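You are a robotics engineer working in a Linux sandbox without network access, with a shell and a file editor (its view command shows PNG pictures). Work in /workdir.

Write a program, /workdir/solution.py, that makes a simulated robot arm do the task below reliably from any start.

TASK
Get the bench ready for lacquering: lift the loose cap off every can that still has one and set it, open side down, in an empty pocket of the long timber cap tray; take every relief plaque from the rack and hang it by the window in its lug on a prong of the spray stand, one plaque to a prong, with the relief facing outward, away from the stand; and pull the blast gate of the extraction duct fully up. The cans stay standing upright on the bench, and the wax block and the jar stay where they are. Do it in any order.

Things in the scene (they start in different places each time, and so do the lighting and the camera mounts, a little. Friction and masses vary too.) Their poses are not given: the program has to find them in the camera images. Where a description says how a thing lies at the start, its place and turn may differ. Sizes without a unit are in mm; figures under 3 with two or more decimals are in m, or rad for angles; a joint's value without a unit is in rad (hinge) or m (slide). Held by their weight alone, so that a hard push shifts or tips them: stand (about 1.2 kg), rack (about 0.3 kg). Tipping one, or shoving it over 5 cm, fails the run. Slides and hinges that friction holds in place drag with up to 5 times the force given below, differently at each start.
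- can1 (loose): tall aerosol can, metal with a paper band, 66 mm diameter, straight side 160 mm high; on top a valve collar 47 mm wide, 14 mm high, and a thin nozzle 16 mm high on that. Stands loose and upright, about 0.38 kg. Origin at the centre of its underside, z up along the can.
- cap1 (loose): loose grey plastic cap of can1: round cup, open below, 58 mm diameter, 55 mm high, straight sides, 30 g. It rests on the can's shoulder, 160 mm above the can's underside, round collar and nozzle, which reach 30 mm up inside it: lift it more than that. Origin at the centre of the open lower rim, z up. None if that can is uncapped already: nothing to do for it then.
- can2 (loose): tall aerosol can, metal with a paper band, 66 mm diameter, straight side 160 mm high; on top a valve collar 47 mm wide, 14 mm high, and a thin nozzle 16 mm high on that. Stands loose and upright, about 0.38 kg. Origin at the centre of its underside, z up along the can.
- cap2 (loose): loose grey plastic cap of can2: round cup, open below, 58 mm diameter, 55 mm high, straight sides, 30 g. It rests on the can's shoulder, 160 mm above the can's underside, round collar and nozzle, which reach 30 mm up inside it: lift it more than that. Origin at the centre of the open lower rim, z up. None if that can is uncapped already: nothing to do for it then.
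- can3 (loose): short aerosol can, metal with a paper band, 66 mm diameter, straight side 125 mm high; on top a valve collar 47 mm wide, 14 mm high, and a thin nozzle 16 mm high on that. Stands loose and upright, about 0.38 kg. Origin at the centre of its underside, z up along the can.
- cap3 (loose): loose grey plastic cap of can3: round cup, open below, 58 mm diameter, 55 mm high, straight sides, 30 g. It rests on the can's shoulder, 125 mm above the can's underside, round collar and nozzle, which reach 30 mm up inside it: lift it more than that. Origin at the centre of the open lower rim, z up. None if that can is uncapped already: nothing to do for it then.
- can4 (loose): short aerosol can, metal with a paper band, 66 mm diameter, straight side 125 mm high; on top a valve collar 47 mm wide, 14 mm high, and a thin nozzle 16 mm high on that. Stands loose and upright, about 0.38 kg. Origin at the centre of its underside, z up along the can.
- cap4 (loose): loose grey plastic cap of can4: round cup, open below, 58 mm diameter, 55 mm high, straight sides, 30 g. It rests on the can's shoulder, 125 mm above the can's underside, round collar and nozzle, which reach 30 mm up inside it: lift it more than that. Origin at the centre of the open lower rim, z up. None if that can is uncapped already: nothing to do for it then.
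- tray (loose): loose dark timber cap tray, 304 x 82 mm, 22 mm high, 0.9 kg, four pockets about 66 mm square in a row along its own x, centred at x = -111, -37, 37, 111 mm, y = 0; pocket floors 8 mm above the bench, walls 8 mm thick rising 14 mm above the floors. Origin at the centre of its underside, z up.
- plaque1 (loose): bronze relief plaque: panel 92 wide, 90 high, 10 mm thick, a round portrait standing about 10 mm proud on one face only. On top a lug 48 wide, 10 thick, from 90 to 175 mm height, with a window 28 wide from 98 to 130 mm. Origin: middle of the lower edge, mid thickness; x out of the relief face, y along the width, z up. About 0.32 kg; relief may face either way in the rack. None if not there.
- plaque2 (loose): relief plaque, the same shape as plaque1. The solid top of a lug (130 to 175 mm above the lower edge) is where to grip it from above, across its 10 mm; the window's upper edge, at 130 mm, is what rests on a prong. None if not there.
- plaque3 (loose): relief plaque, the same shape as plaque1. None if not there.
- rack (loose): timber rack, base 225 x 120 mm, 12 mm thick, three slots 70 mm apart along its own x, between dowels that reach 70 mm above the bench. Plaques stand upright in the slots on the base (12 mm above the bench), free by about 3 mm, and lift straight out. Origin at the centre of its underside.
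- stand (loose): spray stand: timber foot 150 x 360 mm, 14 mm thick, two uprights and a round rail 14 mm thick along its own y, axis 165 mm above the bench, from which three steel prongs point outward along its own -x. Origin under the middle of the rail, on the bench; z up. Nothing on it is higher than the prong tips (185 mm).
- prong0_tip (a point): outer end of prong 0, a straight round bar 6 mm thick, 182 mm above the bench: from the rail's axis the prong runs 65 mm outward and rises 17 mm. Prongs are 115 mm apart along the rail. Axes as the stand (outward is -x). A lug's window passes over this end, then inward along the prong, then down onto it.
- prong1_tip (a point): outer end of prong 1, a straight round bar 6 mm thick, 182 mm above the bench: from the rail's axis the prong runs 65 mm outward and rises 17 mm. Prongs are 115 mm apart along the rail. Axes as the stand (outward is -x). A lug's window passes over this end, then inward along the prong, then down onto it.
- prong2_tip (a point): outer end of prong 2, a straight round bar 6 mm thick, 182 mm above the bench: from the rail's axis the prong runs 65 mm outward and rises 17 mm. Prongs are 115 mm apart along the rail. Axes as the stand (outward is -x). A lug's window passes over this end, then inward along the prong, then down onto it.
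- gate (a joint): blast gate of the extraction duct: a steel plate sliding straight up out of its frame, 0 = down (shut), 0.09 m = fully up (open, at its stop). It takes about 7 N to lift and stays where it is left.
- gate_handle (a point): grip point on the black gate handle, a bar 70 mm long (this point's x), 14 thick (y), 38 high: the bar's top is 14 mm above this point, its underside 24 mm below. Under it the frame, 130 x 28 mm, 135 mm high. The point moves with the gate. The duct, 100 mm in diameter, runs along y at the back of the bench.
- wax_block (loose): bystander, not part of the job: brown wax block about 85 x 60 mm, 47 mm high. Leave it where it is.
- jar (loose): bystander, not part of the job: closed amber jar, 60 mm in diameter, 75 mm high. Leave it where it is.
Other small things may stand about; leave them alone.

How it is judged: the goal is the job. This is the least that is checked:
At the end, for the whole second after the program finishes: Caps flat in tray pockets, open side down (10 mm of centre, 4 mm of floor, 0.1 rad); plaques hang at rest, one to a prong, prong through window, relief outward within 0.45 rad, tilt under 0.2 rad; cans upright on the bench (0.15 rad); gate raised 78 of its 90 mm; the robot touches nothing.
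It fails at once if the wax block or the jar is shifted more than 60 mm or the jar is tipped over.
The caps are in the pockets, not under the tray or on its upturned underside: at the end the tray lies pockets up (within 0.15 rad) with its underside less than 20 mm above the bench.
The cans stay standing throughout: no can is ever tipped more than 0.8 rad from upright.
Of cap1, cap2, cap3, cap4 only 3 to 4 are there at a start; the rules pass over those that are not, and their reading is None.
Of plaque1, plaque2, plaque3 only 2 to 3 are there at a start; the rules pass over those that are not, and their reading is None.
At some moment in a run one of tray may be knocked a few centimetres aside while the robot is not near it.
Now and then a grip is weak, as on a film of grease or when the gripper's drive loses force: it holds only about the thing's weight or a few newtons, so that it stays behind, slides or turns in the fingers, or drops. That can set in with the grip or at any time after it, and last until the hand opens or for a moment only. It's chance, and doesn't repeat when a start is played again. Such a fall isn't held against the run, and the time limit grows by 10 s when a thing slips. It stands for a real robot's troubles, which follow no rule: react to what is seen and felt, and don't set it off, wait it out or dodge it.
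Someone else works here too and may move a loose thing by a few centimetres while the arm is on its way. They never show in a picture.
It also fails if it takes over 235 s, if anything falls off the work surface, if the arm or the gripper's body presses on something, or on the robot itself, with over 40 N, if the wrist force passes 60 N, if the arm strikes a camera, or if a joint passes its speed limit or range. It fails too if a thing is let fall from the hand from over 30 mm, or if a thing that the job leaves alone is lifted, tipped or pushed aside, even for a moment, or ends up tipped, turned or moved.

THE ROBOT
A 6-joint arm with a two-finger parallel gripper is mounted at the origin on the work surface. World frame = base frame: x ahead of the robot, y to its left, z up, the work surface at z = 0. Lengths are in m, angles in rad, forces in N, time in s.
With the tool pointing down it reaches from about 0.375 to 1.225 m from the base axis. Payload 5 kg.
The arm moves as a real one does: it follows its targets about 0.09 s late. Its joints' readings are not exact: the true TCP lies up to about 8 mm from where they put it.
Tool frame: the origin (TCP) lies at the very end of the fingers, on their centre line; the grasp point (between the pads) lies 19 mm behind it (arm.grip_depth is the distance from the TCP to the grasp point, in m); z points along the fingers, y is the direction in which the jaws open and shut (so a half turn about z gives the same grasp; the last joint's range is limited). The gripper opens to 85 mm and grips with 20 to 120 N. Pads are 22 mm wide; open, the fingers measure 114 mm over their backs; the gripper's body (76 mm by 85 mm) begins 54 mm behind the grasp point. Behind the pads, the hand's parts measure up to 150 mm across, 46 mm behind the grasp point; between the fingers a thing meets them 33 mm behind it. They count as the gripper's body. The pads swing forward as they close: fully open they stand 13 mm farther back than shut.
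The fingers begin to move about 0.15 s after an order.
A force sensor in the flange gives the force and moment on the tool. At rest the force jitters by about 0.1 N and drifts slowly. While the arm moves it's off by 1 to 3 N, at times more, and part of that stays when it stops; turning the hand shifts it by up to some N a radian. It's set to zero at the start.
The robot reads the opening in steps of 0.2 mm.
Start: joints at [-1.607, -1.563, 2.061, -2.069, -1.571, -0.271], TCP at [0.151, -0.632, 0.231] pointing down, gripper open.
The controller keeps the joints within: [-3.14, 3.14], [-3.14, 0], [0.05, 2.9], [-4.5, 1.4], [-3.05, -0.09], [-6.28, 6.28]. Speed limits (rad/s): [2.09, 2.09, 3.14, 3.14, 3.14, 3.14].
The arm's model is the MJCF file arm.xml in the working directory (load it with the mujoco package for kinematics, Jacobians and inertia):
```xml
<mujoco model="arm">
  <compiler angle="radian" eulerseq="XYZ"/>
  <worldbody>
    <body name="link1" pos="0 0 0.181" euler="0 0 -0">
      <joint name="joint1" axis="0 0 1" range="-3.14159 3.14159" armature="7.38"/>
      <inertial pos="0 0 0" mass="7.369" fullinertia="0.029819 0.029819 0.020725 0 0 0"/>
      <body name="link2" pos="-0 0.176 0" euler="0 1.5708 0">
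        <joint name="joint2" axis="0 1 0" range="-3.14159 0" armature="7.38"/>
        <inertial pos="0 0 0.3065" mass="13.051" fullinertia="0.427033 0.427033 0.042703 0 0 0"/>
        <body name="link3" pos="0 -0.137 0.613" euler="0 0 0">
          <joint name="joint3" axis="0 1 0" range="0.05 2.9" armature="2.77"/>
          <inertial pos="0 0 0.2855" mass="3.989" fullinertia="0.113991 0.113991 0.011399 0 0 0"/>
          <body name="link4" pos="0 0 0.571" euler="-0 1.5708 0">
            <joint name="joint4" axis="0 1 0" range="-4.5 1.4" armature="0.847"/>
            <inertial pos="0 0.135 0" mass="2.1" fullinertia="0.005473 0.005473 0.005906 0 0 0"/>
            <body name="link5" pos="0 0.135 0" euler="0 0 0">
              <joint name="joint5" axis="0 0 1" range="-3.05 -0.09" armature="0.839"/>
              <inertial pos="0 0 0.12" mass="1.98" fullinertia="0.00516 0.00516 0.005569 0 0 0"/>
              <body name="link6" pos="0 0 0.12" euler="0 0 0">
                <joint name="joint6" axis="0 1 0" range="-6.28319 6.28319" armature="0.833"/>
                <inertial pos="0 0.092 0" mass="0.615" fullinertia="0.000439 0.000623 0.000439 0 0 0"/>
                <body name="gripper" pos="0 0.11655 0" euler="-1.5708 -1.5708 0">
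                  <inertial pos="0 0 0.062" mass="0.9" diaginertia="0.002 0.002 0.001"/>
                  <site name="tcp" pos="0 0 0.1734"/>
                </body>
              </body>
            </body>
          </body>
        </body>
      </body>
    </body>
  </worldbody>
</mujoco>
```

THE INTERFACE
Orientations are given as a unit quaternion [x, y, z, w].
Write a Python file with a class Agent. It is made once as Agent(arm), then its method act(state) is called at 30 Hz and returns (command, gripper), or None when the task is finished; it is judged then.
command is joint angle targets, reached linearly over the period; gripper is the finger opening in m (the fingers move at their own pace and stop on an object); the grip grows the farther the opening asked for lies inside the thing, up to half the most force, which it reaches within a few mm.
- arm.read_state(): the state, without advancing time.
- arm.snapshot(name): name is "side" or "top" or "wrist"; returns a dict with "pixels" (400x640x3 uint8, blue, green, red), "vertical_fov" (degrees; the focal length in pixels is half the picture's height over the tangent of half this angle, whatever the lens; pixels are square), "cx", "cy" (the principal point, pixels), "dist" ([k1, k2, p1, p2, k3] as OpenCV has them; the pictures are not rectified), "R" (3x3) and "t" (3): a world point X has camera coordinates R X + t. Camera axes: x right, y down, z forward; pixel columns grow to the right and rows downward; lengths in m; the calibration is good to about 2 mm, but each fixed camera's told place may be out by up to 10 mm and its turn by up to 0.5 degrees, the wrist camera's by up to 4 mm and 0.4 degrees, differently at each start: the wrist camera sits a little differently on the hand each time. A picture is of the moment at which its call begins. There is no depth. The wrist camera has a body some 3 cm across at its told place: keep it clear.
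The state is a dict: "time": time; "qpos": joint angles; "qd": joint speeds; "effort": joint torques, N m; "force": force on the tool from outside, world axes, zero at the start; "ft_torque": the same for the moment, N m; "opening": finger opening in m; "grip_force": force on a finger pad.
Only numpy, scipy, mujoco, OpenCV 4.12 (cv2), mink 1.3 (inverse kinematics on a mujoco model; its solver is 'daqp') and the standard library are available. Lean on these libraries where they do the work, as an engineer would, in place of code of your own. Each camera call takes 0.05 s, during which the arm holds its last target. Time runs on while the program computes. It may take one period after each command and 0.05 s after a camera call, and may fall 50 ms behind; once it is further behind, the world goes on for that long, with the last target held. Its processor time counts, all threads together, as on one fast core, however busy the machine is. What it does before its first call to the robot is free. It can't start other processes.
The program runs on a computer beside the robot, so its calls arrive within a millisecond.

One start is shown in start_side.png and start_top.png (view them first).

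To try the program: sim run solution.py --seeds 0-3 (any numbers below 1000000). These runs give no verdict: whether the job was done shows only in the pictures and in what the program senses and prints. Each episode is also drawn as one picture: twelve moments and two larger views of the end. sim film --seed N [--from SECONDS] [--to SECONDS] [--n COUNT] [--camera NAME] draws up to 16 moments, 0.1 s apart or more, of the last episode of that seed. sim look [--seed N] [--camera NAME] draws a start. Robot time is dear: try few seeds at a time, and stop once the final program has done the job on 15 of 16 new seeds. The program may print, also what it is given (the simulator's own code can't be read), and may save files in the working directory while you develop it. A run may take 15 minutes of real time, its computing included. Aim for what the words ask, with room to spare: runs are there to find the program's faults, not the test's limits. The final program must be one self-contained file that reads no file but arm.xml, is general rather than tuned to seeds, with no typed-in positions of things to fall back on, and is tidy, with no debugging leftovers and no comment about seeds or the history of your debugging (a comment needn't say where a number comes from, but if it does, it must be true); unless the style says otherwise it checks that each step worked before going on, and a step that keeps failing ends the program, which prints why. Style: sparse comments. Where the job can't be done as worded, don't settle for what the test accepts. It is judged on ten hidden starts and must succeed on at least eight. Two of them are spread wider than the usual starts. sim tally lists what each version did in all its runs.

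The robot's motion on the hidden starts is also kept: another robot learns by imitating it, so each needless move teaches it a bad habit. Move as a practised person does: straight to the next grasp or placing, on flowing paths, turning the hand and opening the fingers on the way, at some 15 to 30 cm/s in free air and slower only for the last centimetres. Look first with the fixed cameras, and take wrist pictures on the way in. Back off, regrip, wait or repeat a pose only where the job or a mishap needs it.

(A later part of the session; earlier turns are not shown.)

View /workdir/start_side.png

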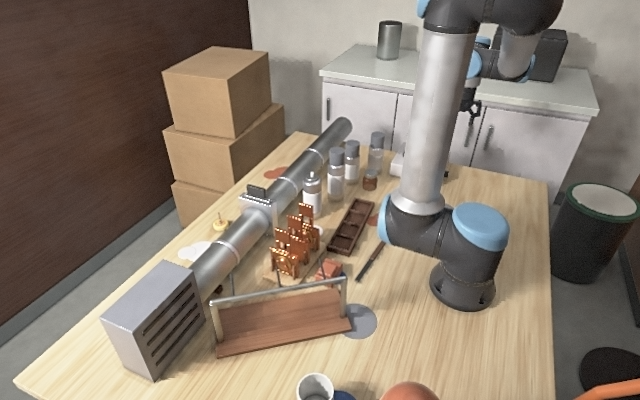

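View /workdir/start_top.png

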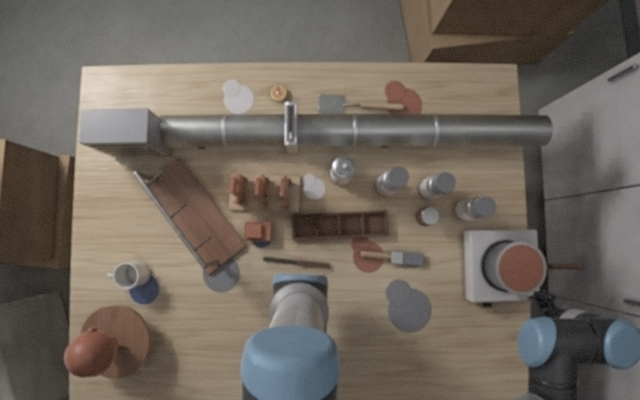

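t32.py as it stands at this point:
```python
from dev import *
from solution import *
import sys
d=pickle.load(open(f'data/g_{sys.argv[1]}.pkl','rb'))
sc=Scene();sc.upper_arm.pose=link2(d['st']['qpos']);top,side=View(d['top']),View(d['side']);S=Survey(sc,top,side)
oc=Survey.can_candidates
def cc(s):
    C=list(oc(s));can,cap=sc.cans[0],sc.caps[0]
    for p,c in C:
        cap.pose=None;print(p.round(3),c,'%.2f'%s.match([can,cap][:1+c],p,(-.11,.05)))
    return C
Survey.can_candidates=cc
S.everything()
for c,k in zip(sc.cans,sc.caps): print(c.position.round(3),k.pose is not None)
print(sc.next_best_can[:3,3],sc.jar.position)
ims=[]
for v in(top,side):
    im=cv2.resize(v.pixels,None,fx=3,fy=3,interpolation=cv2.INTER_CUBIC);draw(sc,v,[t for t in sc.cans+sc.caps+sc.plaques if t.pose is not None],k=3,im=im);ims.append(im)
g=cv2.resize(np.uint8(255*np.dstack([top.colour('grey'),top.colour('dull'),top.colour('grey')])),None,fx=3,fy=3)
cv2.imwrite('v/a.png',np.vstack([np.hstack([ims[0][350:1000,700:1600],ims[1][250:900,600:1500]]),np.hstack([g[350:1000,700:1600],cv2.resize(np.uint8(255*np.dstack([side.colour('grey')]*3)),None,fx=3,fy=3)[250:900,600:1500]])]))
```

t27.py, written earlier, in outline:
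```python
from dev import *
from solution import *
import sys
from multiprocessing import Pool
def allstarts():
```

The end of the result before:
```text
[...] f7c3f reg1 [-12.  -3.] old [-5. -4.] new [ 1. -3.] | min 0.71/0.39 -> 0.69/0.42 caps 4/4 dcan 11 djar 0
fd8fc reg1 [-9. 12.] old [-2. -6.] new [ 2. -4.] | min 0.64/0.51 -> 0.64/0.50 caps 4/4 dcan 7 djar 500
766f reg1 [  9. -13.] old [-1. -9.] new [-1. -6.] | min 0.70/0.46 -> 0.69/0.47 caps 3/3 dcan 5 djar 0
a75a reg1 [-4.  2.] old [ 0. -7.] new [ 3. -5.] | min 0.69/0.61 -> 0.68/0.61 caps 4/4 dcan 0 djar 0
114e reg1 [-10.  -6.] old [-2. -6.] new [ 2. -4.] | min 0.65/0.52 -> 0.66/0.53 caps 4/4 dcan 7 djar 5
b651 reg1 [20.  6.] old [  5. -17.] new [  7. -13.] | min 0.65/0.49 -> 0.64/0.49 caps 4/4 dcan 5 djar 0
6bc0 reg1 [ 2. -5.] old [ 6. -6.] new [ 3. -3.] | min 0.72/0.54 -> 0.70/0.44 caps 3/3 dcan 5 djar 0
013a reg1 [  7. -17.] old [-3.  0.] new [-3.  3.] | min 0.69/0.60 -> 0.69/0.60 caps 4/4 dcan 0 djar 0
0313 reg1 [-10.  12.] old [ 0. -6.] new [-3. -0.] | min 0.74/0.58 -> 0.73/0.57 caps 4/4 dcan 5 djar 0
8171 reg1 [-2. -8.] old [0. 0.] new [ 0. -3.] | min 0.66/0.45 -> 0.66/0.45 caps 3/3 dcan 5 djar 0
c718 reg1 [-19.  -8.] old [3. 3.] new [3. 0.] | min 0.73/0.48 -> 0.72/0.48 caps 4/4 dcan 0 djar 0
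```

```bash
cd /workdir && python t32.py 8afc | tail -42; cat > t35.py <<'EOF'
from t27 import *
for k,d in allstarts():
    if k in('d9ad','fd8fc'):
        sc=Scene();sc.upper_arm.pose=link2(d['st']['qpos']);top,side=View(d['top']),View(d['side']);S=Survey(sc,top,side)
        m=S.match
        def mm(g,p,h):
            r=m(g,p,h)
            if g[0] is sc.jar: print(k,p.round(3),'%.2f'%r)
            return r
        S.match=mm;S.everything()
EOF
python t35.py
```

View /workdir/v/a.png

```text
[ 0.47  -0.145  0.125] True 0.79
[ 0.475 -0.515  0.125] True 0.78
[ 0.555 -0.455  0.125] True 0.79
[ 0.505 -0.065  0.125] True 0.73
[ 0.555 -0.185  0.125] True 0.60
[ 0.465 -0.475  0.125] True 0.51
[ 0.345 -0.52   0.125] True 0.41
[ 0.555 -0.185  0.125] False 0.73
[ 0.475 -0.145  0.125] False 0.68
[ 0.565 -0.475  0.125] False 0.63
[ 0.48  -0.53   0.125] False 0.61
[ 0.51  -0.065  0.125] False 0.56
[ 0.545 -0.425  0.125] False 0.54
[ 0.465 -0.47   0.125] False 0.42
[ 0.47 -0.14  0.16] True 0.80
[ 0.475 -0.51   0.16 ] True 0.82
[ 0.55  -0.445  0.16 ] True 0.64
[ 0.5  -0.06  0.16] True 0.59
[ 0.55 -0.18  0.16] True 0.52
[ 0.46 -0.47  0.16] True 0.52
[ 0.385 -0.395  0.16 ] True 0.50
[ 0.47 -0.14  0.16] False 0.67
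[ 0.475 -0.52   0.16 ] False 0.63
[ 0.555 -0.185  0.16 ] False 0.61
[ 0.56  -0.465  0.16 ] False 0.61
[ 0.51 -0.06  0.16] False 0.55
[ 0.46  -0.455  0.16 ] False 0.44
[ 0.35  -0.575  0.16 ] False 0.50
[ 0.475 -0.51   0.16 ] True
[ 0.47 -0.14  0.16] True
[ 0.555 -0.455  0.125] True
[ 0.505 -0.065  0.125] True
d9ad [0.36  0.115 0.   ] 0.64
d9ad [ 0.445 -0.535  0.   ] 0.67
d9ad [0.23  0.265 0.   ] 0.52
d9ad [ 0.425 -0.475  0.   ] 0.55
d9ad [0.255 0.515 0.   ] 0.52
d9ad [0.205 0.45  0.   ] 0.47
d9ad [0.17 0.49 0.  ] 0.59
fd8fc [ 0.495 -0.54   0.   ] 0.60
fd8fc [ 0.5  -0.04  0.  ] 0.61
fd8fc [ 0.345 -0.52   0.   ] 0.55
fd8fc [0.23 0.27 0.  ] 0.45
fd8fc [ 0.215 -0.28   0.   ] 0.60
fd8fc [ 0.18  -0.525  0.   ] 0.51
fd8fc [0.26 0.48 0.  ] 0.41
Traceback (most recent call last):
  File "/workdir/t32.py", line 15, in <module>
    print(sc.next_best_can[:3,3],sc.jar.position)
          ^^^^^^^^^^^^^^^^
AttributeError: 'Scene' object has no attribute 'next_best_can'
```

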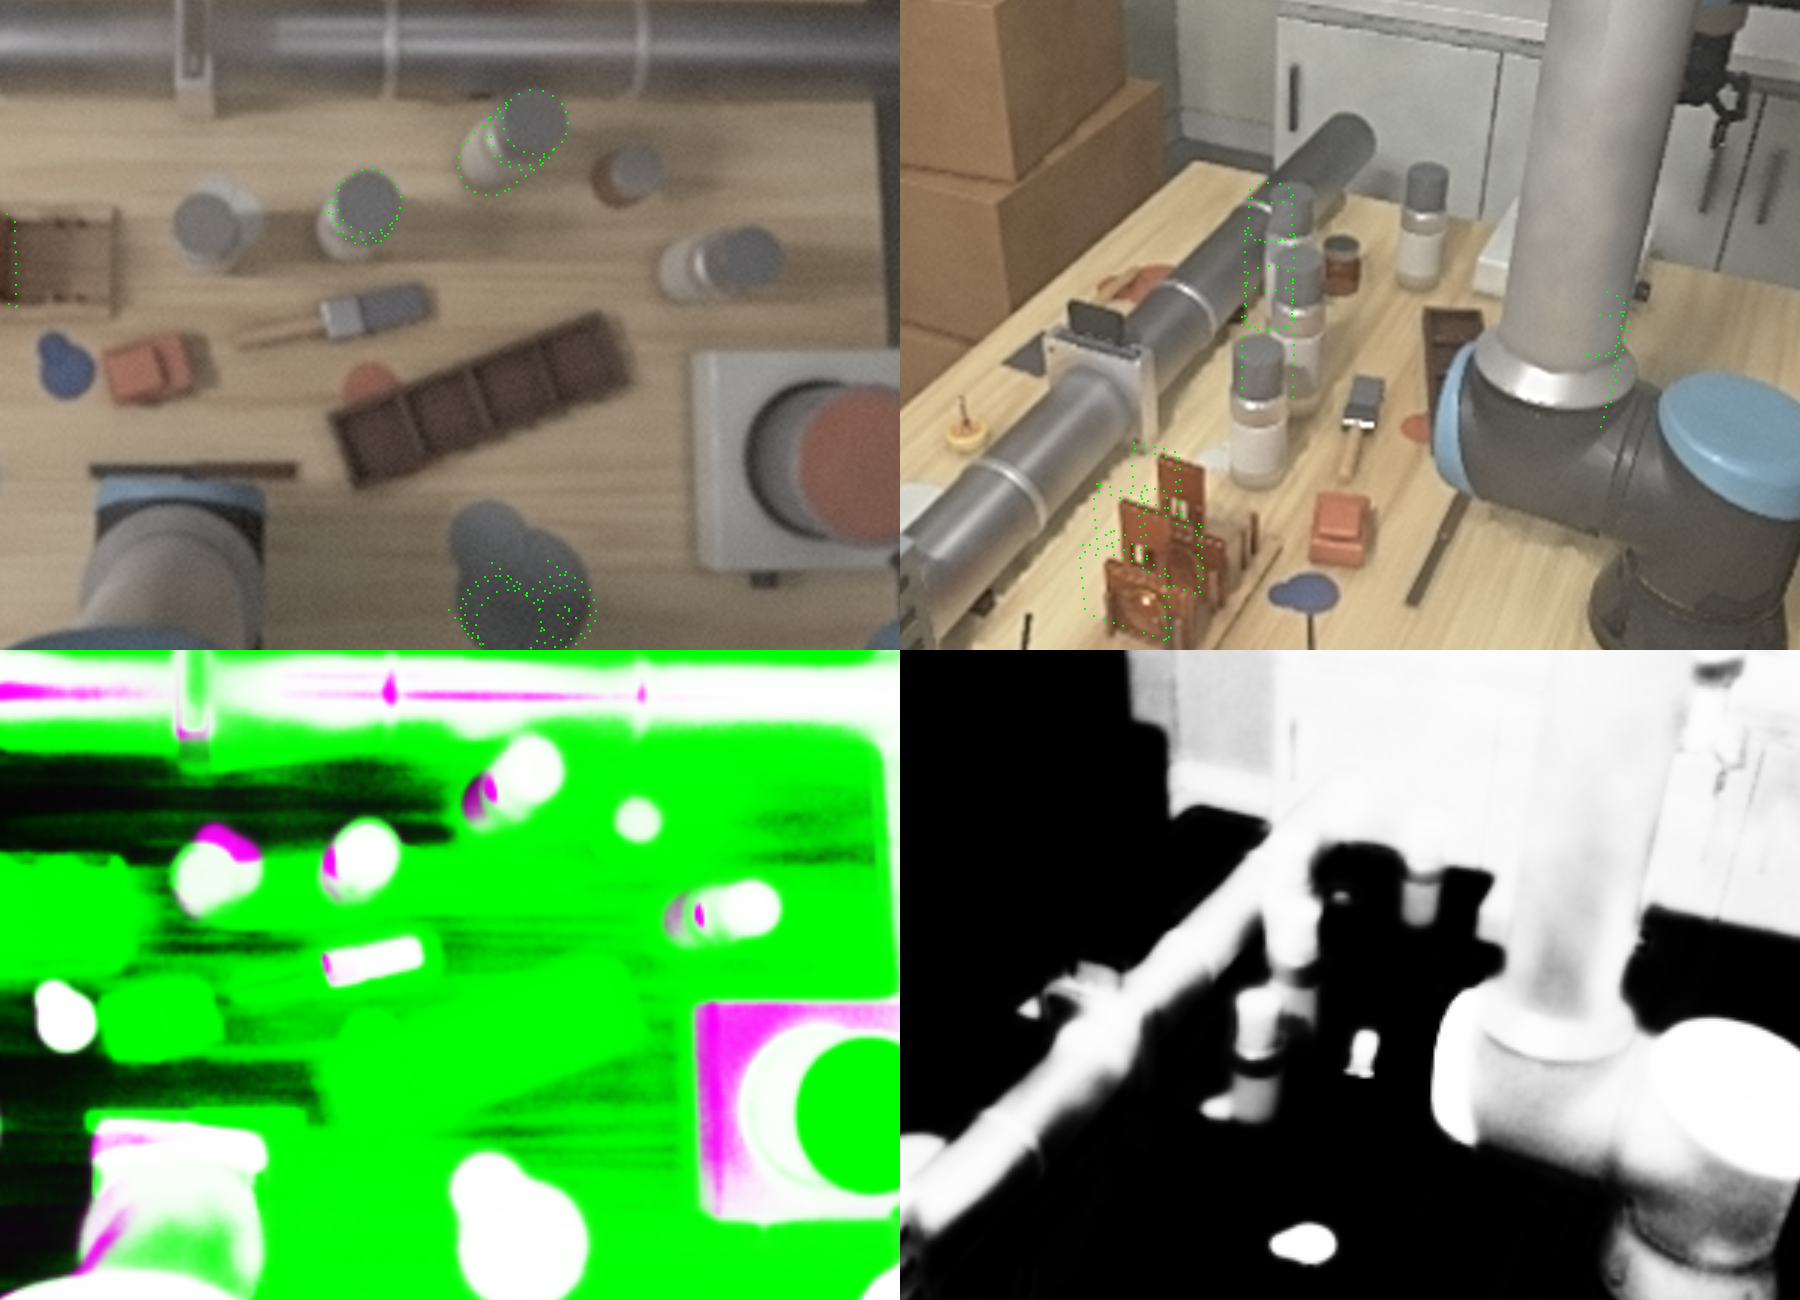

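```bash
cd /workdir && sed -i 's/sc.next_best_can\[:3,3\]/sc.runners_up[0][:3,3]/' t32.py; python t32.py 8afc | tail -1
```

View /workdir/v/a.png

```text
[ 0.555 -0.185  0.125] [ 0.39 -0.43  0.  ]
```

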